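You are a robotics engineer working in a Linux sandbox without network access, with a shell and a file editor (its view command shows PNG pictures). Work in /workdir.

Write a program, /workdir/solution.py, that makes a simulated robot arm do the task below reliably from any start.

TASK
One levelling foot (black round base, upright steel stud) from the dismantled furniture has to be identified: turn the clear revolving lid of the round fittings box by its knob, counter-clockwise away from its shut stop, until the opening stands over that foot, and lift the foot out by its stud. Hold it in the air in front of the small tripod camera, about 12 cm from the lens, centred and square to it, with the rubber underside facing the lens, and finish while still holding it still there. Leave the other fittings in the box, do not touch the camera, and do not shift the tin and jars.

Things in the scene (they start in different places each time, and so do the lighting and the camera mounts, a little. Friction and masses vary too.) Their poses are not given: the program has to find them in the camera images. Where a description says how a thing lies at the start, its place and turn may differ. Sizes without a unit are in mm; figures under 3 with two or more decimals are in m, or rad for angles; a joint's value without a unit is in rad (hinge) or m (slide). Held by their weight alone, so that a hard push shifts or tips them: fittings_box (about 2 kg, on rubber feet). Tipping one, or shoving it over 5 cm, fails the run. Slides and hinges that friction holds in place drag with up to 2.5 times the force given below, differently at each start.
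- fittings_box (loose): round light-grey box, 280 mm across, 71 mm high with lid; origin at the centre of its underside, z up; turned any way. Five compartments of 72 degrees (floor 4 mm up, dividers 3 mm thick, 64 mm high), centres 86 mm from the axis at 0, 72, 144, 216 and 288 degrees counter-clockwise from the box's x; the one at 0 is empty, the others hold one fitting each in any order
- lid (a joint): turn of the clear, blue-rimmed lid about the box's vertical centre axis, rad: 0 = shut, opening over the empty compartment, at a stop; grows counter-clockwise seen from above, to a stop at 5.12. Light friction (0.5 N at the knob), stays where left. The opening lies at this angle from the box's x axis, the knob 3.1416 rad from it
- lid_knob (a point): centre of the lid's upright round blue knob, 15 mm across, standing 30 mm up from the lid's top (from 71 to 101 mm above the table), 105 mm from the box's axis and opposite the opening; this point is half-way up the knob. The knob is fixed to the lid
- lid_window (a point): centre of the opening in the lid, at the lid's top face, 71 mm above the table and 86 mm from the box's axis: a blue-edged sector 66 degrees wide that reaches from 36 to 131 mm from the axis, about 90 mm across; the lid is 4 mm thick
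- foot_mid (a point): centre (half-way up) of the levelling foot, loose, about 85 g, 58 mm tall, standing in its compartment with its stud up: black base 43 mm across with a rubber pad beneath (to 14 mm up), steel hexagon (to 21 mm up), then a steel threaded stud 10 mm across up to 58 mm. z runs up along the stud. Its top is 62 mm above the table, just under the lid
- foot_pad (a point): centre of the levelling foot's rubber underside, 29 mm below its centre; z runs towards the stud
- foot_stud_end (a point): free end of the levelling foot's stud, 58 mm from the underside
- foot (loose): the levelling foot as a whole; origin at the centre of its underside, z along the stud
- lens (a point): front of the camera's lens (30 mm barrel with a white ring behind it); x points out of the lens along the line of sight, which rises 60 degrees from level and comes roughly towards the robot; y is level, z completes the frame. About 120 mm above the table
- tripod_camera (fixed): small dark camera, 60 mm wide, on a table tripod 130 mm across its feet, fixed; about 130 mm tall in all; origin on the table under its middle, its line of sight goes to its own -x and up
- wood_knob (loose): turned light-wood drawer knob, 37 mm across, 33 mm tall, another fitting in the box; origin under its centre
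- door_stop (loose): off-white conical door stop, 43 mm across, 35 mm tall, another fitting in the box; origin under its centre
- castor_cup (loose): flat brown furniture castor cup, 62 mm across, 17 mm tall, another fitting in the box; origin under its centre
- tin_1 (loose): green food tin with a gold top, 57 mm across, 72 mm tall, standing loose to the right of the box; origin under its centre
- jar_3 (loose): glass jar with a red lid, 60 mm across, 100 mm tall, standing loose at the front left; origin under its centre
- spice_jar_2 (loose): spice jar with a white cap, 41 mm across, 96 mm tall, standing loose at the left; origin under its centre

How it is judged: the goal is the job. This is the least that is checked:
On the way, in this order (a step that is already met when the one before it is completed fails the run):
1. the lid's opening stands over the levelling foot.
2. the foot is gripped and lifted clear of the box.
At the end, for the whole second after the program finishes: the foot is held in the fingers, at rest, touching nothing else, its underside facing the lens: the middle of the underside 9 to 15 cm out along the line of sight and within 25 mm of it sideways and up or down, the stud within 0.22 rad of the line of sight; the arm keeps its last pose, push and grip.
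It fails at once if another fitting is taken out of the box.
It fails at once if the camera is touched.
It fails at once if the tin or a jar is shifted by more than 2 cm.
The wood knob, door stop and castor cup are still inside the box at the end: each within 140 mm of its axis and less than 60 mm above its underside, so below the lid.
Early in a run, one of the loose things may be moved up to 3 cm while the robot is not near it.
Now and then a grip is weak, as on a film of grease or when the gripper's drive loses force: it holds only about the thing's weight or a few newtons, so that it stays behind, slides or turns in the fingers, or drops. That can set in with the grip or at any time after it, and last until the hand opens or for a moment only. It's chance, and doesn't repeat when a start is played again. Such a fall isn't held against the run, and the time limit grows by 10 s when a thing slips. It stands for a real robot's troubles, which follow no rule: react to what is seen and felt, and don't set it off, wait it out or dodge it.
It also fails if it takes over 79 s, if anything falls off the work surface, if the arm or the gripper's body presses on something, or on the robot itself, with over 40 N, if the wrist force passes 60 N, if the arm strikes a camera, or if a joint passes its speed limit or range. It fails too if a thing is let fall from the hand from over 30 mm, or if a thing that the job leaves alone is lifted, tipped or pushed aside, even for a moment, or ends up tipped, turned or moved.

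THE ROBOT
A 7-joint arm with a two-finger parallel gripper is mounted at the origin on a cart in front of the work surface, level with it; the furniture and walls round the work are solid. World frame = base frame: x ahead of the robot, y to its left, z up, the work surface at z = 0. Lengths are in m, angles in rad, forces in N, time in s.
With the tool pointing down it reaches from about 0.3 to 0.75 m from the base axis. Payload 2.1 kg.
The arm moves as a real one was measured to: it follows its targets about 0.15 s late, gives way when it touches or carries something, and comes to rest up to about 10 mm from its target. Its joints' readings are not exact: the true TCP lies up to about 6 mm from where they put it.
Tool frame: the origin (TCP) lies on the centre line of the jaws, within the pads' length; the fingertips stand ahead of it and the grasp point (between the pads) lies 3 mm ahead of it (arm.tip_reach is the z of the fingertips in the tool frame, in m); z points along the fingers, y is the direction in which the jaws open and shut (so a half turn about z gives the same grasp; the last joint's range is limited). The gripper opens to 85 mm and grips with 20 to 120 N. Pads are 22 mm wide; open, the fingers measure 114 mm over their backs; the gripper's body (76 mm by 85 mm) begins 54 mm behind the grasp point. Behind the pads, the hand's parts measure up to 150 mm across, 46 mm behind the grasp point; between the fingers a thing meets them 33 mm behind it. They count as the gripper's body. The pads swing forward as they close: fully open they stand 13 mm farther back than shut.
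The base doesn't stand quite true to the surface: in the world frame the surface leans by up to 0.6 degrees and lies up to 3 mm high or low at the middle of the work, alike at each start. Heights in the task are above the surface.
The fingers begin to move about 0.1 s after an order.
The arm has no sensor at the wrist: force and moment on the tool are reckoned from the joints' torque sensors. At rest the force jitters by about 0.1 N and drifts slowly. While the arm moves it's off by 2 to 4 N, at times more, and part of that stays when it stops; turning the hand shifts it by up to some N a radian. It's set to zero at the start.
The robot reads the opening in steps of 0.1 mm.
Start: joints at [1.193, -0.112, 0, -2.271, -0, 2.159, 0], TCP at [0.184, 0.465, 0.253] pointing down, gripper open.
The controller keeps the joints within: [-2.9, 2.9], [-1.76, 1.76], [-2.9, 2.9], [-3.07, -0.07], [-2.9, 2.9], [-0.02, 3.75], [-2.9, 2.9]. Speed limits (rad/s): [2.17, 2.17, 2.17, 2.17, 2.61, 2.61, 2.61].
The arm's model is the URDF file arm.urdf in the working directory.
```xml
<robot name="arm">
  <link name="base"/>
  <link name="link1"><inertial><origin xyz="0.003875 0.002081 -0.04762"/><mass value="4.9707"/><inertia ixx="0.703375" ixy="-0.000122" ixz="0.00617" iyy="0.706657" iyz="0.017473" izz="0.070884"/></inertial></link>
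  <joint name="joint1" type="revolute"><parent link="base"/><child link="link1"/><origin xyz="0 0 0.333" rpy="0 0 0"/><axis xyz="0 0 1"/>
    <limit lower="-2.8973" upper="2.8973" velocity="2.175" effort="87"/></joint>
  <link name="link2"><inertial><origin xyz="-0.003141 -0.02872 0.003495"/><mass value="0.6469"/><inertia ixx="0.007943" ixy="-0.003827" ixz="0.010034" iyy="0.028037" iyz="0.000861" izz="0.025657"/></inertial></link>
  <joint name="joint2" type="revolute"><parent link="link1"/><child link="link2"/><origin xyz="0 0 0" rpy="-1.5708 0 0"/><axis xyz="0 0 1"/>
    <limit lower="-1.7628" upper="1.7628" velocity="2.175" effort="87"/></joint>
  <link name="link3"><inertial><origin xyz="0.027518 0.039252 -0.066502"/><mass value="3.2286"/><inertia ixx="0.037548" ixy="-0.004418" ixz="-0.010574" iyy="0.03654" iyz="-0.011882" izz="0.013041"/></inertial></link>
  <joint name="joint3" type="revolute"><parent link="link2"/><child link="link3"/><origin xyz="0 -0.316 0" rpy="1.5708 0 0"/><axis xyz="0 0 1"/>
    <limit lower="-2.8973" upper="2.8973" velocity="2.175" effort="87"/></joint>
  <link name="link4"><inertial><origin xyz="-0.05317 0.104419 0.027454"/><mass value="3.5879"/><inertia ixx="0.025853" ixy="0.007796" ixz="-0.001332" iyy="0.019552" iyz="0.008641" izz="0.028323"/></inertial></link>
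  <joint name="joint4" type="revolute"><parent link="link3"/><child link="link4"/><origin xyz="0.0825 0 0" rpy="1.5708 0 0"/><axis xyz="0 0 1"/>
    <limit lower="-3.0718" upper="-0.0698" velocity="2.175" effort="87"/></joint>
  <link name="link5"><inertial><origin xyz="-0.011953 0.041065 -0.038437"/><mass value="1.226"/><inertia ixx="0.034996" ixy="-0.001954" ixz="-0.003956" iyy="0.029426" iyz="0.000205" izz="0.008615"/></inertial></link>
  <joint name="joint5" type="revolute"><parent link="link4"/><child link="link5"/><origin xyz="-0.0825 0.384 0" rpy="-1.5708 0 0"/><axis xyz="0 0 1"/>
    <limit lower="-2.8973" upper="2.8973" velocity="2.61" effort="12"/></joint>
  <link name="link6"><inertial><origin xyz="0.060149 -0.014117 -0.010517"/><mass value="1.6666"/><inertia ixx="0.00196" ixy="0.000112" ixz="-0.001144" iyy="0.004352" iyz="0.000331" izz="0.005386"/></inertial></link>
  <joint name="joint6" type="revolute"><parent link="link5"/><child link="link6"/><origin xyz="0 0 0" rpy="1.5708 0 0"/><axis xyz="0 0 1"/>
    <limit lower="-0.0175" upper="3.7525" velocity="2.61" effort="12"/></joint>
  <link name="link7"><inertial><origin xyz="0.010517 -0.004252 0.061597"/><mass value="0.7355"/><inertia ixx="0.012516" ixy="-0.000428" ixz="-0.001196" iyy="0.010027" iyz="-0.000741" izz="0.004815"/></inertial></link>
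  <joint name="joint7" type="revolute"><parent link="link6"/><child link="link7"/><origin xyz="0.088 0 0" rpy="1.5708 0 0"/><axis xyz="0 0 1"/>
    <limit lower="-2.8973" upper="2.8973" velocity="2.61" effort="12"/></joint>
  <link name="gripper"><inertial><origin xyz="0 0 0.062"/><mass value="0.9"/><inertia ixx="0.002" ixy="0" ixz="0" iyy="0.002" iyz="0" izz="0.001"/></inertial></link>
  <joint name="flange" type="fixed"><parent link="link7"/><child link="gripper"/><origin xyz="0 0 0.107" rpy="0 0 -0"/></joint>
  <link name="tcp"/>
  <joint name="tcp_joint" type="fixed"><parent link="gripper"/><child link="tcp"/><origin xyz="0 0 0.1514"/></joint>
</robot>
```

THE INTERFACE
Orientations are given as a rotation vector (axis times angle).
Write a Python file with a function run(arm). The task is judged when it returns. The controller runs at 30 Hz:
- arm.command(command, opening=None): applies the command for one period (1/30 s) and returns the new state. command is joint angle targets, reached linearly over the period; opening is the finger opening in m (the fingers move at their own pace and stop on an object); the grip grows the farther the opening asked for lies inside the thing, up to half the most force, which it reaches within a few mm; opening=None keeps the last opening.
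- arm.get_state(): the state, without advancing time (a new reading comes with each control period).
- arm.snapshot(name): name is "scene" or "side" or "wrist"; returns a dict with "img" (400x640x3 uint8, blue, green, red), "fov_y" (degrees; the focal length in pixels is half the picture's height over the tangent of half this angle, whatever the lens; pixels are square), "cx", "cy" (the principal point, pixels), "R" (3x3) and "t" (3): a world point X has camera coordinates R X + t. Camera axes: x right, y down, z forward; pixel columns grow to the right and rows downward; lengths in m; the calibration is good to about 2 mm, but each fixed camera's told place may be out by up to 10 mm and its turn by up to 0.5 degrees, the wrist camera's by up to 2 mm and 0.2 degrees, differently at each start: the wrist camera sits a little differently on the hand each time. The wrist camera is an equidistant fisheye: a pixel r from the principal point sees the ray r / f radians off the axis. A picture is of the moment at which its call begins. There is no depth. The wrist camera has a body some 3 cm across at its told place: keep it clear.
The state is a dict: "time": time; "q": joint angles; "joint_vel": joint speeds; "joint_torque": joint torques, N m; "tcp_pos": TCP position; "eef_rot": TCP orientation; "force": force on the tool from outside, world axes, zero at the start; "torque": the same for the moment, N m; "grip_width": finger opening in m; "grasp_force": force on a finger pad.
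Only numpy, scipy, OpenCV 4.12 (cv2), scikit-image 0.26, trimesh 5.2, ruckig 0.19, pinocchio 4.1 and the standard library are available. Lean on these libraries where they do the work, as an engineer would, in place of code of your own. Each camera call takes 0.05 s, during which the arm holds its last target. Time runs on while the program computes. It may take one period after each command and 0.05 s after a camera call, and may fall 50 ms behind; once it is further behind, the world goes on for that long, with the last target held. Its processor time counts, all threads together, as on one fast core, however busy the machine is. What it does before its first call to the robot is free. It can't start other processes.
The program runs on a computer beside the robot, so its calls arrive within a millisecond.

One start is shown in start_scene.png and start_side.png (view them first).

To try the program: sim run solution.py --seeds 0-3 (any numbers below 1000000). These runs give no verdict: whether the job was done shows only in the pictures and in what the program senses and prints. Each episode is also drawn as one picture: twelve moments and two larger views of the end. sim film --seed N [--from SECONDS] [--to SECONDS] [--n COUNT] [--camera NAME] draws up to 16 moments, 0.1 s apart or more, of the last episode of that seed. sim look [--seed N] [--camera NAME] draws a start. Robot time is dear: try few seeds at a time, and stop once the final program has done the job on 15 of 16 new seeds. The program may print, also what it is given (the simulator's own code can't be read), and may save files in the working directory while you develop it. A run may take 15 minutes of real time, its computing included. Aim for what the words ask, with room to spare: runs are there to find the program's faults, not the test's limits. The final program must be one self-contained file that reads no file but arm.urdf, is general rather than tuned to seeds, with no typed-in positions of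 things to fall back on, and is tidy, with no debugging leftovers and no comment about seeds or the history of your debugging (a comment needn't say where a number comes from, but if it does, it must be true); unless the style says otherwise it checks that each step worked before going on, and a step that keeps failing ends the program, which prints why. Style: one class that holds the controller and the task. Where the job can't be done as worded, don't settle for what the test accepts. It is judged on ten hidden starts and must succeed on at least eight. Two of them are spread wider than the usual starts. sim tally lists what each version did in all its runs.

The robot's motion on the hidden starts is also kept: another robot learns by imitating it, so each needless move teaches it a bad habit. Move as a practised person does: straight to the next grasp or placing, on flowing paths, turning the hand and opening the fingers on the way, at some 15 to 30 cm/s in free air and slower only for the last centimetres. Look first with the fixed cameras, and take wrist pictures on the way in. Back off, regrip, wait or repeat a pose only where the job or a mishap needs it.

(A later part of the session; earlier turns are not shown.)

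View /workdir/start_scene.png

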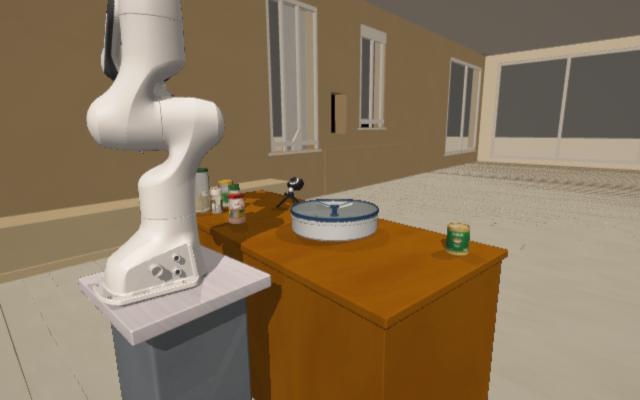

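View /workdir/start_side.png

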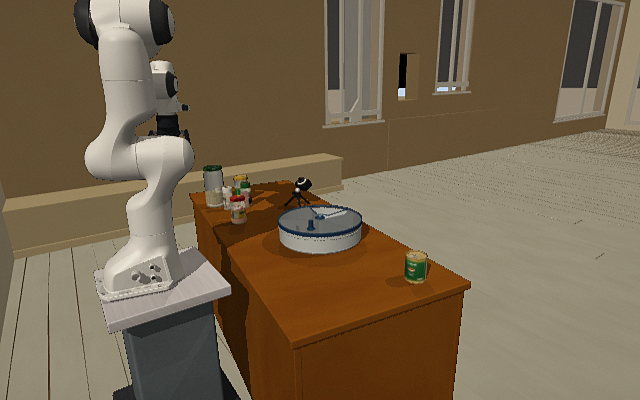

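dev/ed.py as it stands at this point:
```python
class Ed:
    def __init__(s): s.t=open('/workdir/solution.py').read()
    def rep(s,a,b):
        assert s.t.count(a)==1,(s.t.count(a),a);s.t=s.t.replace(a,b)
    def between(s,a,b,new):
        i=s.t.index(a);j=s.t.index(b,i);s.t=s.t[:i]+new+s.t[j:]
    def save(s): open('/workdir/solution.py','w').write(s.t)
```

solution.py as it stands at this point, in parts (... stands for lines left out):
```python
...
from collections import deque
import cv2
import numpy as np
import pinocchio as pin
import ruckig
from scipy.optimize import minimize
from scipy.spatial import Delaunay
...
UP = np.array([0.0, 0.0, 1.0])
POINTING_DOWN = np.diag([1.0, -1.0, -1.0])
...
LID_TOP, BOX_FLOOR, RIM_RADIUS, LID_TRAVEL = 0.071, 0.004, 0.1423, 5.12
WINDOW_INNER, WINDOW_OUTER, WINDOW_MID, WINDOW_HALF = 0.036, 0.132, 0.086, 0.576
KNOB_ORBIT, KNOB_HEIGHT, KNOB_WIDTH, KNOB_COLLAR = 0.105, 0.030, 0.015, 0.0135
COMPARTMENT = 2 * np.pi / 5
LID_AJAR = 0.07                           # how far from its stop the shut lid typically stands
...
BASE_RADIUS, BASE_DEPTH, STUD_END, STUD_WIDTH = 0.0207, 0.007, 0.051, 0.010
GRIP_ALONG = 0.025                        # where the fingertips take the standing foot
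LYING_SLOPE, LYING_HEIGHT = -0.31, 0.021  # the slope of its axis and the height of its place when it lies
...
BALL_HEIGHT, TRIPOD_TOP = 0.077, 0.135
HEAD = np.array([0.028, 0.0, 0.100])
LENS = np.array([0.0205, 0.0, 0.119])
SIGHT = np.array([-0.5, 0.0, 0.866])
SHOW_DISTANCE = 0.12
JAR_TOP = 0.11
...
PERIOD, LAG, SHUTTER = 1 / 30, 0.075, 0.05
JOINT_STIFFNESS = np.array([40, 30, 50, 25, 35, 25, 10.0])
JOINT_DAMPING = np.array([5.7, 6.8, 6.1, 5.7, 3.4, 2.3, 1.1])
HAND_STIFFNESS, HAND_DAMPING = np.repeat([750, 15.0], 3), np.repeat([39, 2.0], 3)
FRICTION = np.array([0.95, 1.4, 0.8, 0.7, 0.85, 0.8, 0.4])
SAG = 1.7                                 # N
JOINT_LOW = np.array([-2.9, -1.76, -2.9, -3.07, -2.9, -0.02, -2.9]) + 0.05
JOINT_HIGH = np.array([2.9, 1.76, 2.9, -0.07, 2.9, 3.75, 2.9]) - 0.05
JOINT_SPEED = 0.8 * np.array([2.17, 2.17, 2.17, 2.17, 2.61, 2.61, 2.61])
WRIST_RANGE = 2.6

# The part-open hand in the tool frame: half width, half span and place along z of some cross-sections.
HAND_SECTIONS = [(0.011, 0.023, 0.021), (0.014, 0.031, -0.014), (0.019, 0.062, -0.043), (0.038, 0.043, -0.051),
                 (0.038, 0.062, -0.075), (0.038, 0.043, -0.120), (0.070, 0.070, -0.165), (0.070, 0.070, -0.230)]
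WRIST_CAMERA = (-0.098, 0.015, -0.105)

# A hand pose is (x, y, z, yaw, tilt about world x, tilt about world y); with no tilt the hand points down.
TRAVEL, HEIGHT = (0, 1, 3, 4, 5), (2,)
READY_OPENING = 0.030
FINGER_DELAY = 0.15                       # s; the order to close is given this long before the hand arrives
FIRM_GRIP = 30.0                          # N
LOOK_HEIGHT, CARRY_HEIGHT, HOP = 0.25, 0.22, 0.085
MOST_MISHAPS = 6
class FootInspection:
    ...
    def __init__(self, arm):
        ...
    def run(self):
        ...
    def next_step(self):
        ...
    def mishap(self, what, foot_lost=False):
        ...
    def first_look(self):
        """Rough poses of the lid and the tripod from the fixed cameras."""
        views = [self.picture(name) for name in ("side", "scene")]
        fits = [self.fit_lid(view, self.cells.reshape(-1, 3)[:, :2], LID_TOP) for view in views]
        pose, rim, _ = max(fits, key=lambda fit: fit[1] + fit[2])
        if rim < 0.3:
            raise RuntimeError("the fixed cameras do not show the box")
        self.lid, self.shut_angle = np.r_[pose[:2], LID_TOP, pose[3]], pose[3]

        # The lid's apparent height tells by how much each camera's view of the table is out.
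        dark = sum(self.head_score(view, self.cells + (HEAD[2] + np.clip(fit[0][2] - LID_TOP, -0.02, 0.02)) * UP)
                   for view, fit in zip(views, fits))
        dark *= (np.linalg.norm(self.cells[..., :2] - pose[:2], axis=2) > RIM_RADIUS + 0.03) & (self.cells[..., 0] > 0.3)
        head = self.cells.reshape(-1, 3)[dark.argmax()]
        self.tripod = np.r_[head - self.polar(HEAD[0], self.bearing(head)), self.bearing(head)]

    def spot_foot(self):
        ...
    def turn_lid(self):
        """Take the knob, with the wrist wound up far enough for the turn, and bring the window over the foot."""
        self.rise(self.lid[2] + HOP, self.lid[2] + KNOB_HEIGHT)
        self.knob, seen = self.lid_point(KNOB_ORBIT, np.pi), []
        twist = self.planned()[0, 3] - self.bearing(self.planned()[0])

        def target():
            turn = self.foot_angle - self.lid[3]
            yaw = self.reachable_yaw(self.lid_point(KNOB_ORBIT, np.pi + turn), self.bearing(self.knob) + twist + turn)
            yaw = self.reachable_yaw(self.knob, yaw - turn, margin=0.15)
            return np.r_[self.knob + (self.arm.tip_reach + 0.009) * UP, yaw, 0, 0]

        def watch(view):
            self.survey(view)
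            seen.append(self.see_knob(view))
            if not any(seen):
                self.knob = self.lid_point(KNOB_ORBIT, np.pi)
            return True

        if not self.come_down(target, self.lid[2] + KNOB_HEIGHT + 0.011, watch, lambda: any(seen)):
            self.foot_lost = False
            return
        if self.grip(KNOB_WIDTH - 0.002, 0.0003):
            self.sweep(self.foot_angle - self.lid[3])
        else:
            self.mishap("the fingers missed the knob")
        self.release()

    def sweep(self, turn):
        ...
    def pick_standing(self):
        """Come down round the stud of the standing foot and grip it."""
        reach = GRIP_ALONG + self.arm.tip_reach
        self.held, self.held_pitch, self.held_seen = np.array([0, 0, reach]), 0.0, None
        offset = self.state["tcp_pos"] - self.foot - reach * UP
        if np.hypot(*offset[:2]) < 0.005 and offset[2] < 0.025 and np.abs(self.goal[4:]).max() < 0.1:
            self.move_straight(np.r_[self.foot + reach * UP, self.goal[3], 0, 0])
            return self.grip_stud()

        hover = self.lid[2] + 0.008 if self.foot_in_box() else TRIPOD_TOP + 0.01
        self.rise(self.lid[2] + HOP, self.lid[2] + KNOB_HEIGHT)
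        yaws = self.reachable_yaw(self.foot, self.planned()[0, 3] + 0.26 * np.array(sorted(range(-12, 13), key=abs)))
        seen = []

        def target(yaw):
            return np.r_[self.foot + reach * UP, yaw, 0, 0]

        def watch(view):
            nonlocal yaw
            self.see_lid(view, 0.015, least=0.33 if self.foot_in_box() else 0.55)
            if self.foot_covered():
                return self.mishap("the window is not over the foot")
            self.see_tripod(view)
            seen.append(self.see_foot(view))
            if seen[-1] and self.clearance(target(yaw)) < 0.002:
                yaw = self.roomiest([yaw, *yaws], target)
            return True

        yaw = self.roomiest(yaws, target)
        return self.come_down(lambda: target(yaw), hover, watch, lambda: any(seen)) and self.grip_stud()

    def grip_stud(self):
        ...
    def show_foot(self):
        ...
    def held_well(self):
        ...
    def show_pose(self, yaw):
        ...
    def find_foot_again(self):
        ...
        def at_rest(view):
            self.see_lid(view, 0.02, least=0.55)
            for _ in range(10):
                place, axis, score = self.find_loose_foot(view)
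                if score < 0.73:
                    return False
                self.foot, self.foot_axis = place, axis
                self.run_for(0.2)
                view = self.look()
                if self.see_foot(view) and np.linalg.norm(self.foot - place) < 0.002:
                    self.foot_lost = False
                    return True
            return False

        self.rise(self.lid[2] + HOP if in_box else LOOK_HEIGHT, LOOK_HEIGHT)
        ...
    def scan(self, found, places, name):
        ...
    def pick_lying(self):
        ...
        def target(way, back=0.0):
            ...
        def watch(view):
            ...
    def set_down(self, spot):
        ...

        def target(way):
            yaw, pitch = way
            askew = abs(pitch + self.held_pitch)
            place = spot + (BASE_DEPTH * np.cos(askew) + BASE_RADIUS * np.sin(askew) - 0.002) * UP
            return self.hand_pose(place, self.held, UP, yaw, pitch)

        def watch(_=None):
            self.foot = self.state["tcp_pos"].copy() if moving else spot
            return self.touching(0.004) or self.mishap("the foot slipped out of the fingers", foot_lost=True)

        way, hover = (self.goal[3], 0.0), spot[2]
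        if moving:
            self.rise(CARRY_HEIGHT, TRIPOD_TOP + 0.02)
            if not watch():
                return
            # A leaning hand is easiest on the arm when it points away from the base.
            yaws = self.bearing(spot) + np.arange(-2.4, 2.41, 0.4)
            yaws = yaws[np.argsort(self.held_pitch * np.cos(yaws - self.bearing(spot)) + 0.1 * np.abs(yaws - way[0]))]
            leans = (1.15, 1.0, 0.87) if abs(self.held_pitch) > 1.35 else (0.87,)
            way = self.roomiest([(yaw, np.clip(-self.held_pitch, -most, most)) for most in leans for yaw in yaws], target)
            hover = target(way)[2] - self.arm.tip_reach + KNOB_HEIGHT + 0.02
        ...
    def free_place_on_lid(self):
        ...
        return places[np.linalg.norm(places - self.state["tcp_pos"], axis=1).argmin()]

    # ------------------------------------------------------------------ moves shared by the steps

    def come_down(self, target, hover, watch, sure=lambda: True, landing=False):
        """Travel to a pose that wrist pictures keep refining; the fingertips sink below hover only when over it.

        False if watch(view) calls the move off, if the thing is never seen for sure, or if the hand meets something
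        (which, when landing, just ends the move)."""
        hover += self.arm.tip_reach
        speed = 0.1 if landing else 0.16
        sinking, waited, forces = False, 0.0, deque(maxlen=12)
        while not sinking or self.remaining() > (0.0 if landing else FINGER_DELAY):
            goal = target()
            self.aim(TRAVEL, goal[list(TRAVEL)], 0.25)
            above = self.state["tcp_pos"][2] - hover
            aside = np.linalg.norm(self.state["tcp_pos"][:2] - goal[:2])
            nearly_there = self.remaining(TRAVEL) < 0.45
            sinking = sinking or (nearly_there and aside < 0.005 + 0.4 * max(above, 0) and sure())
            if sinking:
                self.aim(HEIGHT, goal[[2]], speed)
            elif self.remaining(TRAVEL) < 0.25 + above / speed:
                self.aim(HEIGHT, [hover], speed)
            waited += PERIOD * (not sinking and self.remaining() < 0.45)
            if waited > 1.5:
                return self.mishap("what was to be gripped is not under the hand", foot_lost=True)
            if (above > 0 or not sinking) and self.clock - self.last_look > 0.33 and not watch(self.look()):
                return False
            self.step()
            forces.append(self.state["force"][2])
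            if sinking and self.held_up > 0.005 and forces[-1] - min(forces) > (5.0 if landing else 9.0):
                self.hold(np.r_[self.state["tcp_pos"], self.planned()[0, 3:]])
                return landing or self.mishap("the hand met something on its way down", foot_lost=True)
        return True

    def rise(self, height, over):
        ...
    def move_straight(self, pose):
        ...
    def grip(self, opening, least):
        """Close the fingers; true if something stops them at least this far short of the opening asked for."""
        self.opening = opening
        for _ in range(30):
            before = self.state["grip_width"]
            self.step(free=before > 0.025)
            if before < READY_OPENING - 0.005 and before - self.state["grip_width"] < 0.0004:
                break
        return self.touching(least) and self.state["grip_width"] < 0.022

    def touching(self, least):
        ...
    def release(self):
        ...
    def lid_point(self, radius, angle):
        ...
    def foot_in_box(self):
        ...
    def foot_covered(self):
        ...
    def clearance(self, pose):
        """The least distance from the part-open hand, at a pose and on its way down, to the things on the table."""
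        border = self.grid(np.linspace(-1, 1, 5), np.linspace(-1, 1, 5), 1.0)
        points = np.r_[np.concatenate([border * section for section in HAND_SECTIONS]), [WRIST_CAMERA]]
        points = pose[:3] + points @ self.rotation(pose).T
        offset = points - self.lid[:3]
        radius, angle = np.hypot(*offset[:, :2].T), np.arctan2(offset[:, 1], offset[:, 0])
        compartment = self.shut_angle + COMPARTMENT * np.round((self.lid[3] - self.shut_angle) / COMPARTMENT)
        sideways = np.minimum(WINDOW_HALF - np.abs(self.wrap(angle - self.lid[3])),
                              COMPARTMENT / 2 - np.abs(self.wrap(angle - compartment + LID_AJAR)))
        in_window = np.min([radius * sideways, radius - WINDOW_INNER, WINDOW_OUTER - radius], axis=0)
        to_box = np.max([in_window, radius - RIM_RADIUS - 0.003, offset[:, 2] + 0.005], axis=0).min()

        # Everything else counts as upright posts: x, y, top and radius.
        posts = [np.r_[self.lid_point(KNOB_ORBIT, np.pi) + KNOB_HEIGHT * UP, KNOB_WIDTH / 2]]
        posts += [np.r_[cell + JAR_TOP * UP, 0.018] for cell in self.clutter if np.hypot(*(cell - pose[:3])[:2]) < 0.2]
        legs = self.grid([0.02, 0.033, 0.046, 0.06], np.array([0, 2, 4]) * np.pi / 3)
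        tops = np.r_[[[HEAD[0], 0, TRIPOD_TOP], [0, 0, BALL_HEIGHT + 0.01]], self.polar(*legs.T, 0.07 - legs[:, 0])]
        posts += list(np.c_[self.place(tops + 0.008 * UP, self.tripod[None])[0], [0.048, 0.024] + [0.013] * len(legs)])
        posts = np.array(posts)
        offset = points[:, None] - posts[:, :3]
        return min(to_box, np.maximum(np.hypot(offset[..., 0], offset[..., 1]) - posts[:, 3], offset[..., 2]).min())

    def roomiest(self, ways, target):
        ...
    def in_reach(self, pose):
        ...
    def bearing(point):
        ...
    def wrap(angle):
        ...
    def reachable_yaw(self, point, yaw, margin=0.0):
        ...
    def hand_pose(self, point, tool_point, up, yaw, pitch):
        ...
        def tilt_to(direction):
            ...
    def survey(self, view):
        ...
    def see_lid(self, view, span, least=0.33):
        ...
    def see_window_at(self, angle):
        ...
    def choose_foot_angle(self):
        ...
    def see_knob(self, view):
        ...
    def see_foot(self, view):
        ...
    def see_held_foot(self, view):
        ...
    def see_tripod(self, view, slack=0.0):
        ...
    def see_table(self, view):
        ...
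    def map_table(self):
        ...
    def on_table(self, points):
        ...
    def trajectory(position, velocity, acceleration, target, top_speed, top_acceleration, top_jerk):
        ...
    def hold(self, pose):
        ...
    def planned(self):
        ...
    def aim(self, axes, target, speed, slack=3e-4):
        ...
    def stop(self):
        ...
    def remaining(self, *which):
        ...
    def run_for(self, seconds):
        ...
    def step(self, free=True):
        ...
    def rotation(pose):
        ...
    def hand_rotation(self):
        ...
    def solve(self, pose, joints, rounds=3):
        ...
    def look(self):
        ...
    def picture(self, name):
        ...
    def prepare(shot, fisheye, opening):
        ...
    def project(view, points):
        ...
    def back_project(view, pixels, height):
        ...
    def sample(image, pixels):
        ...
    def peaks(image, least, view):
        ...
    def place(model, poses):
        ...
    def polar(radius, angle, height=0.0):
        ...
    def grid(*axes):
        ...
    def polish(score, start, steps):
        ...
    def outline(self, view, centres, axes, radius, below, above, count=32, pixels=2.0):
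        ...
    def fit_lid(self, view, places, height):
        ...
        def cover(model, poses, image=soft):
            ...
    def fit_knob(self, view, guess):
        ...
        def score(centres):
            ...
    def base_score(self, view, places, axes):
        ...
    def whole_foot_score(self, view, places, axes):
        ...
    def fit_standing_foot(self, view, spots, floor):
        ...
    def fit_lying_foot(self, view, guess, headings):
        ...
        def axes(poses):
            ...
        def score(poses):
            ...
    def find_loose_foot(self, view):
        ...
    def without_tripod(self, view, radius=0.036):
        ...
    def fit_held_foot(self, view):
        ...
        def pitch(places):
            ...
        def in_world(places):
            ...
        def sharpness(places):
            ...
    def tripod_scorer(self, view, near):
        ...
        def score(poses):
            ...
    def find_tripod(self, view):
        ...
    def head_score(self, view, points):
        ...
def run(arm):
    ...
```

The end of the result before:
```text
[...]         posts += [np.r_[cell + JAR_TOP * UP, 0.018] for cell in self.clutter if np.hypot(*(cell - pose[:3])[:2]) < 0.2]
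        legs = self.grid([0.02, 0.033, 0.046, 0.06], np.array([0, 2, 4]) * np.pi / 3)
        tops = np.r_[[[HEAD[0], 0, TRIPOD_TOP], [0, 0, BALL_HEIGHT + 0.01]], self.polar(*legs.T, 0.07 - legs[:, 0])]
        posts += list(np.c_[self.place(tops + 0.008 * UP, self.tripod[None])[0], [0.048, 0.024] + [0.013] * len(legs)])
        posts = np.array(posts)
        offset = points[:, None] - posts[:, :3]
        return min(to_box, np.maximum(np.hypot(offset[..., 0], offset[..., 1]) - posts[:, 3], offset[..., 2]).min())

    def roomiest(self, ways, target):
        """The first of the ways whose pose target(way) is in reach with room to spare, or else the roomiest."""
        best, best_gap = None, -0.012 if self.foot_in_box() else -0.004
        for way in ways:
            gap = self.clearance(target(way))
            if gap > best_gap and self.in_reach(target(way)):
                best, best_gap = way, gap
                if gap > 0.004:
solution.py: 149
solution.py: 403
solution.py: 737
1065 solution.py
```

```bash
cd /workdir; PYTHONPATH=dev python - <<'E'
from ed import Ed
e=Ed()
e.rep("""        for _ in range(30):
            before = self.state["grip_width"]
            self.step(free=before > 0.025)
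            if before < READY_OPENING - 0.005 and before - self.state["grip_width"] < 0.0004:
                break""","""        for count in range(30):
            before = self.state["grip_width"]
            self.step(free=before > 0.025)
            if count > 4 and before < 0.025 and abs(before - self.state["grip_width"]) < 0.0004:
                break""")
e.rep("""            self.move_straight(np.r_[self.foot + reach * UP, self.goal[3], 0, 0])
""","""            if np.linalg.norm(offset) > 0.004:
                self.move_straight(np.r_[self.foot + reach * UP, self.goal[3], 0, 0])
""")
e.rep("""            if (above > 0 or not sinking) and self.clock - self.last_look > 0.33 and not watch(self.look()):
                return False
""","""            picture_due = not landing and (above > 0 or not sinking) and self.clock - self.last_look > 0.33
            if (landing and not watch()) or (picture_due and not watch(self.look())):
                return False
""")
e.rep("""        False if watch(view) calls the move off, if the thing is never seen for sure, or if the hand meets something
        (which, when landing, just ends the move).\"\"\"""","""        False if watch(view) calls the move off, if the thing is never seen for sure, or if the hand meets something.
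        When landing with the foot in hand, watch() is asked each period instead, and contact just ends the move.\"\"\"""")
e.rep("def watch(_=None):","def watch():")
e.rep("""                    self.foot_lost = False
                    return True
""","""                    self.foot_lost = False
                    off_window = abs(self.wrap(self.bearing(self.foot - self.lid[:3]) - self.lid[3]))
                    if self.foot_in_box() and off_window > WINDOW_HALF:
                        self.choose_foot_angle()
                    return True
""")
e.rep("(0.014, 0.031, -0.014)","(0.014, 0.030, -0.006)")
e.rep("""        to_box = np.max(""","""        # Fingertips just above the lid are no collision: that is how a foot lying on it is gripped.
        to_box = np.max(""")
e.rep("""        dark *= (np.linalg.norm(self.cells[..., :2] - pose[:2], axis=2) > RIM_RADIUS + 0.03) & (self.cells[..., 0] > 0.3)
        head = self.cells.reshape(-1, 3)[dark.argmax()]
""","""        off_box = np.linalg.norm(self.cells[..., :2] - pose[:2], axis=2) > RIM_RADIUS + 0.03
        off_robot = self.cells[..., 0] > 0.3
        head = self.cells.reshape(-1, 3)[(dark * off_box * off_robot).argmax()]
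""")
e.rep("""            way = self.roomiest([(yaw, np.clip(-self.held_pitch, -most, most)) for most in leans for yaw in yaws], target)
""","""            pitches = [np.clip(-self.held_pitch, -most, most) for most in leans]
            way = self.roomiest([(yaw, pitch) for pitch in pitches for yaw in yaws], target)
""")
e.save()
E
sed -n 525,1075p solution.py
```

```text
            gap = self.clearance(target(way))
            if gap > best_gap and self.in_reach(target(way)):
                best, best_gap = way, gap
                if gap > 0.004:
                    break
        if best is None:
            raise RuntimeError("there is no room for the hand where the foot is")
        return best

    def in_reach(self, pose):
        joints = self.joints
        for between in np.linspace(self.planned()[0], pose, 12):
            joints = self.solve(between, joints, rounds=4)
        pin.framesForwardKinematics(self.model, self.data, joints)
        return (np.linalg.norm(self.data.oMf[self.tcp].translation - pose[:3]) < 0.002
                and np.all(joints > JOINT_LOW + 0.03) and np.all(joints < JOINT_HIGH - 0.03))

    @staticmethod
    def bearing(point):
        return np.arctan2(point[1], point[0])

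    @staticmethod
    def wrap(angle):
        return (angle + np.pi) % (2 * np.pi) - np.pi

    def reachable_yaw(self, point, yaw, margin=0.0):
        """The nearest yaw that the last joint can give the hand at a point."""
        return np.clip(yaw, self.bearing(point) - WRIST_RANGE - margin, self.bearing(point) + WRIST_RANGE + margin)

    def hand_pose(self, point, tool_point, up, yaw, pitch):
        """The pose with tool_point at point and the hand pointing against up, then pitched about the jaws' axis."""
        def tilt_to(direction):
            axis = np.cross(UP, direction)
            return axis / np.sinc(np.arccos(np.clip(direction[2], -1, 1)) / np.pi)

        rotation = self.rotation(np.r_[0, 0, 0, yaw, tilt_to(up)[:2]]) @ pin.exp3(np.array([0, pitch, 0.0]))
        tilt = tilt_to(-rotation[:, 2])
        yaw += self.wrap(self.bearing(pin.exp3(-tilt) @ rotation[:, 0]) - yaw)
        return np.r_[point - rotation @ tool_point, yaw, tilt[:2]]

    # ------------------------------------------------------------------ what the wrist camera tells

    def survey(self, view):
        """Update the lid, the foot's place under it and the tripod."""
        if self.see_lid(view, 0.06) and not self.lid_turned:
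            spots = self.grid(np.arange(0.056, 0.117, 0.005), np.arange(0.75, 5.5, 0.05))
            foot, score = self.fit_standing_foot(view, self.lid_point(*spots.T)[:, :2],
                                                 self.lid[2] - LID_TOP + BOX_FLOOR)
            if score > max(0.85 * self.foot_score, 0.35):
                self.foot, self.foot_score = foot, max(score, self.foot_score)
                self.choose_foot_angle()
        self.see_tripod(view)

    def see_lid(self, view, span, least=0.33):
        steps = np.arange(-span, span + 1e-6, 0.005)
        pose, rim, window = self.fit_lid(view, self.lid[:2] + self.grid(steps, steps), self.lid[2])
        if rim < least or abs(pose[2] - LID_TOP) > 0.015:
            return False
        if self.foot is not None and self.foot_in_box():
            self.foot = self.foot + pose[:3] - self.lid[:3]
        self.lid[:3] = pose[:3]
        if window > 0.6:
            self.see_window_at(pose[3])
        return True

    def see_window_at(self, angle):
        if self.lid_turned:
            self.lid[3] = self.shut_angle + (angle - self.shut_angle + 0.6) % (2 * np.pi) - 0.6
        else:
            self.lid[3] += self.wrap(angle - self.lid[3])
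            self.shut_angle = self.lid[3]
            if self.foot is not None:
                self.choose_foot_angle()

    def choose_foot_angle(self):
        turn = (self.bearing(self.foot - self.lid[:3]) - self.shut_angle) % (2 * np.pi)
        self.foot_angle = self.shut_angle + min(turn, LID_TRAVEL)

    def see_knob(self, view):
        knob, score = self.fit_knob(view, self.lid_point(KNOB_ORBIT, np.pi))
        if score > 0.45:
            self.knob = knob
            self.see_window_at(self.bearing(self.lid[:3] - knob))
        return score > 0.45

    def see_foot(self, view):
        """Refine the pose of the foot that the hand is heading for."""
        view = self.without_tripod(view)
        if self.foot_axis[2] > 0.9:
            steps = np.arange(-0.03, 0.031, 0.003)
            floor = self.lid[2] - LID_TOP + BOX_FLOOR if self.foot_in_box() else self.foot[2] - BASE_DEPTH
            (place, score), axis = self.fit_standing_foot(view, self.foot[:2] + self.grid(steps, steps), floor), UP
        else:
            headings = self.bearing(self.foot_axis) + np.arange(-0.5, 0.51, 0.1)
            place, axis, score = self.fit_lying_foot(view, self.foot, headings)
        if score > 0.5:
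            self.foot, self.foot_axis = place, axis
        return score > 0.5

    def see_held_foot(self, view):
        """Update how the foot sits in the fingers; true if it has slid or turned since the last picture."""
        before, tolerance = (self.held, 0.006) if self.held_seen is None else (self.held_seen, 0.0025)
        place, pitch, score = self.fit_held_foot(view)
        if score < 0.3:
            return False
        eye = self.hand_rotation().T @ (view["eye"] - self.state["tcp_pos"])
        sideways = np.linalg.norm(np.cross(place - before, before - eye)) / np.linalg.norm(before - eye)
        shifted = sideways > tolerance or abs(place[2] - before[2]) > 0.012
        if shifted:
            self.held, self.held_pitch = place * [1, 0, 1], pitch if abs(pitch) > 0.08 else 0.0
        if shifted or self.held_seen is None:
            self.held_seen = place
        return shifted

    def see_tripod(self, view, slack=0.0):
        """Update the tripod's pose, unless the new one differs by less than slack at the place of showing."""
        pose, score = self.find_tripod(view)
        if score < (0.35 if np.linalg.norm((pose - self.tripod)[:2]) < 0.05 else 0.56):
            return False
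        if not self.tripod_seen or np.abs((pose - self.tripod) * [1, 1, 1, 0.08]).max() > slack:
            self.tripod, self.tripod_seen = pose, True
        return True

    def see_table(self, view):
        """Count, for each cell of the table, how often it has shown bare wood."""
        pixels = self.project(view, self.cells)
        blue, green, red = cv2.split(self.sample(view["colour"], pixels))
        seen = self.sample(view["clear"], pixels) > 0.99
        self.times_seen += seen
        self.times_bare += seen & (blue < 0.55 * red) & (green > 0.42 * red) & (green < 0.78 * red)

    def map_table(self):
        """The table's outline, and the cells under the tin and the jars: those that have hardly ever shown wood."""
        bare = self.times_bare / np.maximum(self.times_seen, 1)
        wood = cv2.morphologyEx((bare > 0.7).astype(np.uint8), cv2.MORPH_OPEN, np.ones((3, 3), np.uint8))
        self.table = Delaunay(self.cells[wood > 0, :2])
        covered = self.cells[(bare < 0.35) & (self.times_seen > 0)]
        keep = self.on_table(covered) & (np.linalg.norm(covered[:, :2] - self.lid[:2], axis=1) > RIM_RADIUS + 0.06)
        keep &= np.linalg.norm(covered[:, :2] - self.tripod[:2], axis=1) > 0.08
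        self.clutter = covered[keep]

    def on_table(self, points):
        return self.table.find_simplex(points[:, :2]) >= 0

    # ------------------------------------------------------------------ motion

    @staticmethod
    def trajectory(position, velocity, acceleration, target, top_speed, top_acceleration, top_jerk):
        """A jerk-limited motion to rest, at the target or, if that is None, wherever is soonest."""
        n = len(position)
        request, result = ruckig.InputParameter(n), ruckig.Trajectory(n)
        request.current_position, request.current_velocity = list(position), list(velocity)
        request.current_acceleration = list(acceleration)
        request.max_velocity, request.max_acceleration = list(top_speed), list(top_acceleration)
        request.max_jerk = list(top_jerk)
        if target is None:
            request.control_interface = ruckig.ControlInterface.Velocity
        else:
            request.target_position, request.synchronization = list(target), ruckig.Synchronization.Phase
        ruckig.Ruckig(n).calculate(request, result)
        return result

    def hold(self, pose):
        self.goal = np.array(pose, float)
        self.plans.clear()

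    def planned(self):
        """Planned pose, velocity and acceleration of the hand now."""
        motion = np.array([self.goal, np.zeros(6), np.zeros(6)])
        for axes, (start, path) in self.plans.items():
            if self.clock - start < path.duration:
                motion[:, list(axes)] = path.at_time(self.clock - start)
        return motion

    def aim(self, axes, target, speed, slack=3e-4):
        """Bend the motion of the TRAVEL or HEIGHT axes towards a new target, without stopping."""
        index = list(axes)
        if np.allclose(self.goal[index], target, rtol=0, atol=slack):
            return
        motion = self.planned()
        self.goal[index] = target
        way = np.abs(self.goal[:2] - motion[0, :2]) + 1e-6
        share = np.maximum(way / np.linalg.norm(way), 0.5)
        limits = np.array([[*(speed * share), speed, 1.7, 0.8, 0.8],
                           [0.55, 0.55, 0.5, 3.5, 2.0, 2.0],
                           [2.5, 2.5, 2.5, 15.0, 8.0, 8.0]])
        self.plans[axes] = self.clock, self.trajectory(*motion[:, index], self.goal[index], *limits[:, index])

    def stop(self):
        """Brake the hand to rest."""
        motion = self.planned()
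        if self.remaining() > 0:
            path = self.trajectory(*motion, None, [2.0] * 6, [1.2] * 3 + [6.0] * 3, [12.0] * 3 + [50.0] * 3)
            self.hold(path.at_time(path.duration)[0])
            self.plans[tuple(range(6))] = self.clock, path
            self.run_for(path.duration)
        self.hold(self.goal)

    def remaining(self, *which):
        return max([0.0] + [start + path.duration - self.clock for axes, (start, path) in self.plans.items()
                            if axes in which or not which])

    def run_for(self, seconds):
        end = self.clock + seconds
        while self.clock < end:
            self.step()

    def step(self, free=True):
        """One control period. The target is offset so that the arm's springs pay for its friction and damping."""
        self.clock += PERIOD + self.lead
        pose = self.planned()[0]
        speed = (self.solve(pose, self.joints) - self.joints) / (PERIOD + self.lead)
        speed /= max(1.0, np.abs(speed / JOINT_SPEED).max())
        joints = self.joints + speed * (PERIOD + self.lead)
        acceleration = (speed - self.speed) / (PERIOD + self.lead)
        self.joints, self.speed, self.lead = joints, speed, 0.0
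        inertia = pin.crba(self.model, self.data, joints)
        flange = pin.computeFrameJacobian(self.model, self.data, joints, self.flange, pin.LOCAL_WORLD_ALIGNED)
        stiffness = np.diag(JOINT_STIFFNESS) + flange.T * HAND_STIFFNESS @ flange
        damping = np.diag(JOINT_DAMPING) + flange.T * HAND_DAMPING @ flange
        torque = inertia @ acceleration + damping @ speed + FRICTION * np.tanh(speed / 0.01) + SAG * flange[2] + self.trim
        command = np.clip(joints + np.linalg.solve(stiffness, torque), JOINT_LOW, JOINT_HIGH)
        self.state = self.arm.command(command, self.opening)
        self.history.append(np.r_[self.state["time"], joints, pose[2]])
        times, *past = np.transpose(self.history)
        expected = np.array([np.interp(times[-1] - LAG, times, column) for column in past])
        self.held_up = self.state["tcp_pos"][2] - expected[7]
        if free:
            error = (expected[:7] - self.state["q"]) / (1 + (np.linalg.norm(speed) / 0.05) ** 2)
            self.trim = np.clip(0.99 * self.trim + 2 * PERIOD * stiffness @ error, -FRICTION * 1.5, FRICTION * 1.5)

    @staticmethod
    def rotation(pose):
        return pin.exp3(np.r_[pose[4:], 0]) @ pin.exp3(pose[3] * UP) @ POINTING_DOWN

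    def hand_rotation(self):
        return pin.exp3(np.array(self.state["eef_rot"]))

    def solve(self, pose, joints, rounds=3):
        """Joint angles for a hand pose, near the given ones, easing the elbow towards upright."""
        rotation = self.rotation(pose)
        for _ in range(rounds):
            jacobian = pin.computeFrameJacobian(self.model, self.data, joints, self.tcp, pin.LOCAL_WORLD_ALIGNED)
            hand = pin.updateFramePlacement(self.model, self.data, self.tcp)
            error = np.r_[pose[:3] - hand.translation, pin.log3(rotation @ hand.rotation.T)]
            ease = -0.02 * joints * [0, 0, 1, 0, 0.3, 0, 0]
            joints = joints + ease + jacobian.T @ np.linalg.solve(jacobian @ jacobian.T + 1e-4 * np.eye(6),
                                                                  error - jacobian @ ease)
            joints[:6] = np.clip(joints, JOINT_LOW, JOINT_HIGH)[:6]   # the last joint's limit only costs yaw
        return joints

    # ------------------------------------------------------------------ pictures

    def look(self):
        """A wrist picture on the move: the target leads before it and catches up after it."""
        self.lead = SHUTTER / 2
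        self.step()
        self.lead, self.last_look = SHUTTER / 2, self.clock
        view = self.picture("wrist")
        self.see_table(view)
        return view

    def picture(self, name):
        return self.prepare(self.arm.snapshot(name), name == "wrist", self.state["grip_width"])

    @staticmethod
    def prepare(shot, fisheye, opening):
        """The camera's geometry, and the picture as layers that depend little on the lighting."""
        view = dict(R=np.asarray(shot["R"]), t=np.asarray(shot["t"]), fisheye=fisheye,
                    f=200 / np.tan(np.radians(shot["fov_y"]) / 2), centre=np.array([shot["cx"], shot["cy"]]))
        view["eye"] = -view["R"].T @ view["t"]
        view["colour"] = cv2.GaussianBlur(shot["img"].astype(np.float32), (0, 0), 0.8)
        blue, _, red = cv2.split(view["colour"])
        view["red"], view["light"] = red, cv2.log(red + 10)
        view["white"] = cv2.log(blue + 20)
        view["hue"] = (blue - red) / (blue + red + 40)
        view["clear"] = np.ones_like(red)
        if fisheye:
            spread = 1000 * opening
            hand = [(125, 400), (125, 372), (262 - spread, 288), (308 - spread, 286), (310 - spread, 256),
                    (326 - spread, 244), (366 + spread, 244), (384 + spread, 256), (394 + spread, 280),
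                    (432 + spread, 282), (580, 352), (580, 400)]
            cv2.fillPoly(view["clear"], [np.array(hand, np.int32)], 0)
            if opening > 0.02:
                view["clear"][240:325, int(352 - spread):int(334 + spread)] = 1
        lines = cv2.morphologyEx(np.maximum(view["hue"], -0.03), cv2.MORPH_TOPHAT, np.ones((21, 21), np.uint8))
        view["blue"] = np.clip((lines - 0.04) / 0.1, 0, 1) * view["clear"]
        return view

    @staticmethod
    def project(view, points):
        p = (points @ view["R"].T + view["t"]).astype(np.float32)
        if view["fisheye"]:
            off_axis = np.sqrt(p[..., 0] ** 2 + p[..., 1] ** 2) + 1e-9
< truncated lines 295-302 >
... plane."""
        p = (pixels - view["centre"]) / view["f"]
        angle = np.linalg.norm(p, axis=1, keepdims=True) + 1e-9
        rays = np.c_[p / angle * np.sin(angle), np.cos(angle)] @ view["R"]
        return view["eye"] + rays * (view["eye"][2] - height) / np.maximum(-rays[:, 2:], 1e-3)

    @staticmethod
    def sample(image, pixels):
        return cv2.remap(image, pixels, None, cv2.INTER_LINEAR)

    @staticmethod
    def peaks(image, least, view):
        """The pixels of an image's local maxima outside the hand, the highest first."""
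        rows, columns = np.nonzero((image == cv2.dilate(image, np.ones((11, 11), np.uint8)))
                                   & (image > least) & (view["clear"] > 0))
        return np.c_[columns, rows][np.argsort(-image[rows, columns])]

    @staticmethod
    def place(model, poses):
        """Model points for each pose (x, y, z, turn): an array poses x points x 3."""
        c, s = np.cos(poses[:, 3:4]), np.sin(poses[:, 3:4])
        x, y, z = model.T
        return np.stack([c * x - s * y + poses[:, 0:1], s * x + c * y + poses[:, 1:2], z + poses[:, 2:3]], -1)

    @staticmethod
    def polar(radius, angle, height=0.0):
        radius, angle, height = np.broadcast_arrays(radius, angle, height)
        return np.stack([radius * np.cos(angle), radius * np.sin(angle), height], -1)

    @staticmethod
    def grid(*axes):
        return np.stack(np.meshgrid(*axes, indexing="ij"), -1).reshape(-1, len(axes))

    @staticmethod
    def polish(score, start, steps):
        """Climb from start to the score's peak; a parameter whose step is zero stays as it is."""
        basis = np.diag(steps)[np.flatnonzero(steps)]
        n = len(basis)
        result = minimize(lambda u: -score((start + u @ basis)[None])[0], np.zeros(n), method="Nelder-Mead",
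                          options=dict(initial_simplex=np.r_[np.zeros((1, n)), np.eye(n)], xatol=0.08, fatol=1,
                                       maxfev=25 * n))
        return start + result.x @ basis, -result.fun

    def outline(self, view, centres, axes, radius, below, above, count=32, pixels=2.0):
        """Pixels just inside and just outside a cylinder's outline, for each of its centres and axes."""
        sight = centres - view["eye"]
        distance = np.linalg.norm(sight, axis=1, keepdims=True)
        sight = (sight / distance)[:, None]
        around = np.linspace(0, 2 * np.pi, count, endpoint=False)[:, None]
        normals = np.cos(around) * view["R"][0] + np.sin(around) * view["R"][1]
        normals = normals - sight * (normals * sight).sum(2, keepdims=True)
        normals /= np.linalg.norm(normals, axis=2, keepdims=True)
        axes = np.reshape(axes, (-1, 1, 3))
        along = (normals * axes).sum(2, keepdims=True)
        radial = normals - along * axes
        radial /= np.linalg.norm(radial, axis=2, keepdims=True) + 1e-6
        edge = centres[:, None] + radius * radial + np.where(along > 0, above, -below) * axes
        margin = normals * distance[:, None] * pixels / view["f"]
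        return self.project(view, edge - margin), self.project(view, edge + margin)

    # ------------------------------------------------------------------ fitting the things to a picture

    def fit_lid(self, view, places, height):
        """The lid's pose (x, y, top, window angle) from its blue lines, and the shares of rim and window found."""
        rim = self.polar(RIM_RADIUS, np.linspace(0, 2 * np.pi, 48, endpoint=False), -0.001)
        edge = np.linspace(WINDOW_INNER, WINDOW_OUTER, 12)
        window = np.r_[self.polar(edge, WINDOW_HALF), self.polar(edge, -WINDOW_HALF),
                       self.polar(WINDOW_INNER, np.linspace(-0.45, 0.45, 4)),
                       self.polar(WINDOW_OUTER, np.linspace(-0.45, 0.45, 6)),
                       self.polar(KNOB_ORBIT, np.pi, np.linspace(0.004, 0.026, 10))]
        soft = cv2.GaussianBlur(view["blue"], (0, 0), 1.8 if view["fisheye"] else 0.8)

        def cover(model, poses, image=soft):
            return self.sample(image, self.project(view, self.place(model, poses))).mean(1)

        poses = np.c_[places, np.tile([height, 0.0], (len(places), 1))]
        pose = poses[cover(rim, poses).argmax()]
        pose, _ = self.polish(lambda p: cover(rim, p), pose, [0.003, 0.003, 0.003, 0])
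        poses = self.grid(*pose[:3], np.arange(-np.pi, np.pi, 0.03))
        pose = poses[cover(window, poses).argmax()]
        both = np.r_[rim, window]
        pose, _ = self.polish(lambda p: cover(both, p), pose, [0.0015, 0.0015, 0.0015, 0.015])
        in_sight = max(cover(window, pose[None], view["clear"])[0], 0.55)
        return pose, cover(rim, pose[None], view["blue"])[0], cover(window, pose[None], view["blue"])[0] / in_sight

    def fit_knob(self, view, guess):
        """The foot of the knob from the blue outlines of its collar and shaft, and its score."""
        def score(centres):
            total = 0
            for radius, height in ((KNOB_COLLAR, 0.002), (KNOB_WIDTH / 2, KNOB_HEIGHT)):
                inner, outer = self.outline(view, centres, UP, radius, 0, height)
                step = self.sample(view["hue"], inner) - self.sample(view["hue"], outer)
                total = total + (np.tanh(np.maximum(step, 0) / 0.12) * self.sample(view["clear"], outer)).mean(1)
            return total / 1.5

        steps = np.arange(-0.02, 0.021, 0.002)
        centres = guess + self.grid(steps, steps, 0.0)
        return self.polish(score, centres[score(centres).argmax()], [0.001, 0.001, 0])

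    def base_score(self, view, places, axes):
        """How much of the outline of the foot's black base shows, for each place and axis of the foot."""
        inner, outer = self.outline(view, places, axes, BASE_RADIUS, BASE_DEPTH - 0.001, 0.0005)
        deeper = inner + 0.25 * (inner.mean(1, keepdims=True) - inner)
        dark = np.maximum(self.sample(view["light"], inner), self.sample(view["light"], deeper) - 0.15)
        redder = np.maximum(self.sample(view["hue"], outer), -0.15) - self.sample(view["hue"], inner)
        step = self.sample(view["light"], outer) - dark - 5 * np.maximum(redder, 0)
        usable = (self.sample(view["clear"], inner) * self.sample(view["clear"], outer)
                  * (1 - self.sample(view["blue"], inner)))
        return (np.tanh(np.maximum(step, 0) / 0.4) * usable).mean(1)

    def whole_foot_score(self, view, places, axes):
        """The base's score, with that of the grey stud beside it and of the base's grey middle when seen face on."""
        axes = np.broadcast_to(axes, places.shape)
        sight = view["eye"] - places
        side = np.cross(axes, sight)
        side *= 0.008 / (np.linalg.norm(side, axis=1, keepdims=True) + 1e-9)
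        stud = places[:, None] + np.linspace(0.018, STUD_END - 0.003, 8)[:, None] * axes[:, None]
        pixels = [self.project(view, stud + k * side[:, None]) for k in (0, -1, 1)]
        light, hue = (np.array([self.sample(view[layer], p) for p in pixels]) for layer in ("light", "hue"))
        contrast = (np.abs(light[1:] - light[0]) + 2 * np.abs(hue[1:] - hue[0])).min(0)
        stud_score = (np.tanh(contrast / 0.3) * (np.abs(hue[0]) < 0.2) * self.sample(view["clear"], pixels[0])).mean(1)
        across = places[:, None] + np.array([[0], [-2], [2]]) * side[:, None]
        middle, left, right = self.sample(view["light"], self.project(view, across)).T
        face_on = np.abs((axes * sight).sum(1)) > 0.6 * np.linalg.norm(sight, axis=1)
        grey_middle = np.tanh(np.maximum(middle - (left + right) / 2, 0) / 0.3)
        return 0.75 * self.base_score(view, places, axes) + 0.3 * stud_score - 0.2 * face_on * (1 - grey_middle)

    def fit_standing_foot(self, view, spots, floor):
        """The place of the standing foot, searched for at the given spots, and its score."""
        places = np.c_[spots, np.full(len(spots), floor + BASE_DEPTH)]
        start = places[self.base_score(view, places, UP).argmax()]
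        return self.polish(lambda p: self.base_score(view, p, UP), start, [0.002, 0.002, 0])

    def fit_lying_foot(self, view, guess, headings):
        """The place and axis of the foot lying on its side near a guess, and its score."""
        def axes(poses):
            return self.polar(np.cos(LYING_SLOPE), poses[:, 3], np.sin(LYING_SLOPE))

        def score(poses):
            return self.whole_foot_score(view, poses[:, :3], axes(poses))

        steps = np.arange(-0.012, 0.0121, 0.003)
        poses = np.r_[guess, 0] + self.grid(steps, steps, 0.0, headings)
        pose, best = self.polish(score, poses[score(poses).argmax()], [0.0015, 0.0015, 0, 0.08])
        return pose[:3], axes(pose[None])[0], best

    def find_loose_foot(self, view):
        """Try each black spot as the foot, standing or lying on the table, on the lid or in the open compartment."""
        view = self.without_tripod(view, 0.048)
        value = np.log(view["colour"].max(2) + 10)
        black = np.clip(np.median(value) - value - 0.55, 0, 0.4) / 0.4 * view["clear"] * (1 - view["blue"])
        pixels = self.peaks(cv2.GaussianBlur(black, (0, 0), 10), 0.15, view)
        pixels = pixels[self.on_table(self.back_project(view, pixels, 0.015))][:6]
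        steps = np.arange(-0.021, 0.0211, 0.003)
        fits = [(None, None, 0.0)]
        for floor in (0.0, self.lid[2] - LID_TOP + BOX_FLOOR, self.lid[2]):
            for guess in self.back_project(view, pixels, floor + 0.015):
                if (np.linalg.norm((guess - self.lid[:3])[:2]) < RIM_RADIUS) == (floor == 0.0):
                    continue
                place, _ = self.fit_standing_foot(view, guess[:2] + self.grid(steps, steps), floor)
                # Seen aslant, a standing foot passes for a lying one more easily than the other way round.
                fits.append((place, UP, 1.1 * self.whole_foot_score(view, place[None], UP)[0]))
                fits.append(self.fit_lying_foot(view, np.r_[guess[:2], floor + LYING_HEIGHT], np.arange(0, 6.2, 0.25)))
        return max(fits, key=lambda fit: fit[2])

    def without_tripod(self, view, radius=0.036):
        """The view with the tripod camera's black head left out."""
        head = self.place(HEAD[None], self.tripod[None])[0, 0]
        size = radius * view["f"] / np.linalg.norm(head - view["eye"])
        centre = self.project(view, head).astype(int).tolist()
        return dict(view, clear=cv2.circle(view["clear"].copy(), centre, int(size), 0, -1))

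    def fit_held_foot(self, view):
        """The held foot's place in the tool frame, its turn between the pads, and its score."""
        rotation, origin = self.hand_rotation(), self.state["tcp_pos"]
        view = self.without_tripod(view)

        def pitch(places):
            return np.arctan2(places[:, 0] - 0.001, places[:, 2] - 0.011)

        def in_world(places):
            axes = -np.c_[np.sin(pitch(places)), np.zeros(len(places)), np.cos(pitch(places))]
            return origin + places @ rotation.T, axes @ rotation.T

        def sharpness(places):
            inner, outer = self.outline(view, *in_world(places), BASE_RADIUS + 0.0005, BASE_DEPTH - 0.001, 0.0005,
                                        count=96, pixels=0.8)
            step = np.maximum(self.sample(view["red"], outer) - self.sample(view["red"], inner), 0)
            return (step ** 0.7 * self.sample(view["clear"], outer)).mean(1)

        places = self.grid(np.arange(-0.036, 0.021, 0.002), 0.0, np.arange(0.032, 0.072, 0.003))
        places = places[np.argsort(-self.base_score(view, *in_world(places)))[:12]]
        place, _ = self.polish(sharpness, places[sharpness(places).argmax()], [0.001, 0.001, 0.003])
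        return place, pitch(place[None])[0], self.base_score(view, *in_world(place[None]))[0]

    def tripod_scorer(self, view, near):
        """A function that tells how well the dark legs and the white ring show, for poses about a given one."""
        eye = pin.exp3(-near[3] * UP) @ (view["eye"] - near[:3])
        angles = np.array([0, 2, 4]) * np.pi / 3
        toes, hips = self.polar(0.060, angles, 0.005), self.polar(0.008, angles, 0.055)
        legs = (toes + np.linspace(0, 0.7, 6)[:, None, None] * (hips - toes)).reshape(-1, 3)
        flanks = np.cross(hips - toes, eye - toes)
        flanks = np.tile(0.007 * flanks / np.linalg.norm(flanks, axis=1, keepdims=True), (6, 1))
        around = np.linspace(0, 2 * np.pi, len(legs), endpoint=False)[:, None]
        spokes = np.cos(around) * [0, 1, 0] + np.sin(around) * [SIGHT[2], 0, -SIGHT[0]]
        ring = LENS - 0.007 * SIGHT
        model = np.r_[legs, legs + flanks, legs - flanks,
                      ring + 0.0175 * spokes, ring + 0.023 * spokes, LENS + 0.008 * spokes]

        def score(poses):
            pixels = self.project(view, self.place(model, poses))
            leg, left, right, band, body, glass = self.sample(view["light"], pixels).reshape(-1, 6, 18).swapaxes(0, 1)
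            seen = self.sample(view["clear"], pixels).reshape(-1, 2, 3, 18).min(2)
            leg_score = np.tanh(np.maximum(np.minimum(left, right) - leg, 0) / 0.7) * seen[:, 0]
            ring_score = np.tanh((band - (body + glass) / 2) / 0.9) * seen[:, 1]
            return (leg_score + ring_score).mean(1) / 2

        return score

    def find_tripod(self, view):
        """Search about the tripod's last pose, and try each small white spot as its ball joint; pose and score."""
        spots = cv2.GaussianBlur(view["white"], (0, 0), 3) - cv2.blur(view["white"], (25, 25))
        balls = self.back_project(view, self.peaks(spots, 0.3, view), BALL_HEIGHT)
        wide, close = np.arange(-0.021, 0.0211, 0.003), [-0.003, 0, 0.003]
        any_turn = self.grid(close, close, 0.0, np.arange(-1.0, 1.01, 0.1))
        searches = [(self.tripod, self.grid(wide, wide, 0.0, [-0.1, 0, 0.1]))]
        searches += [(np.array([*ball[:2], 0, self.bearing(ball)]), any_turn)
                     for ball in balls[np.linalg.norm(balls, axis=1) < 1.0][:8]]
        best, best_score = self.tripod, 0.0
        for near, shifts in searches:
            scores = self.tripod_scorer(view, near)(near + shifts)
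            if scores.max() > best_score:
                best, best_score = near + shifts[scores.argmax()], scores.max()
        if best_score < 0.25:
            return best, best_score
        return self.polish(self.tripod_scorer(view, best), best, [0.002, 0.002, 0, 0.05])

    def head_score(self, view, points):
        """How much each point, as a fixed camera sees it, lies in a blob that is colourless and dark."""
        blue, green, red = cv2.split(view["colour"])
        most, least = cv2.max(blue, cv2.max(green, red)), cv2.min(blue, cv2.min(green, red))
        value = cv2.log(most + 10)
        dark = np.clip(cv2.blur(value, (31, 31)) - value, 0, 1) * np.clip(1 - 2.5 * (most - least) / (most + 30), 0, 1)
        return self.sample(cv2.GaussianBlur(dark, (0, 0), 4), self.project(view, points))


def run(arm):
    FootInspection(arm).run()
```

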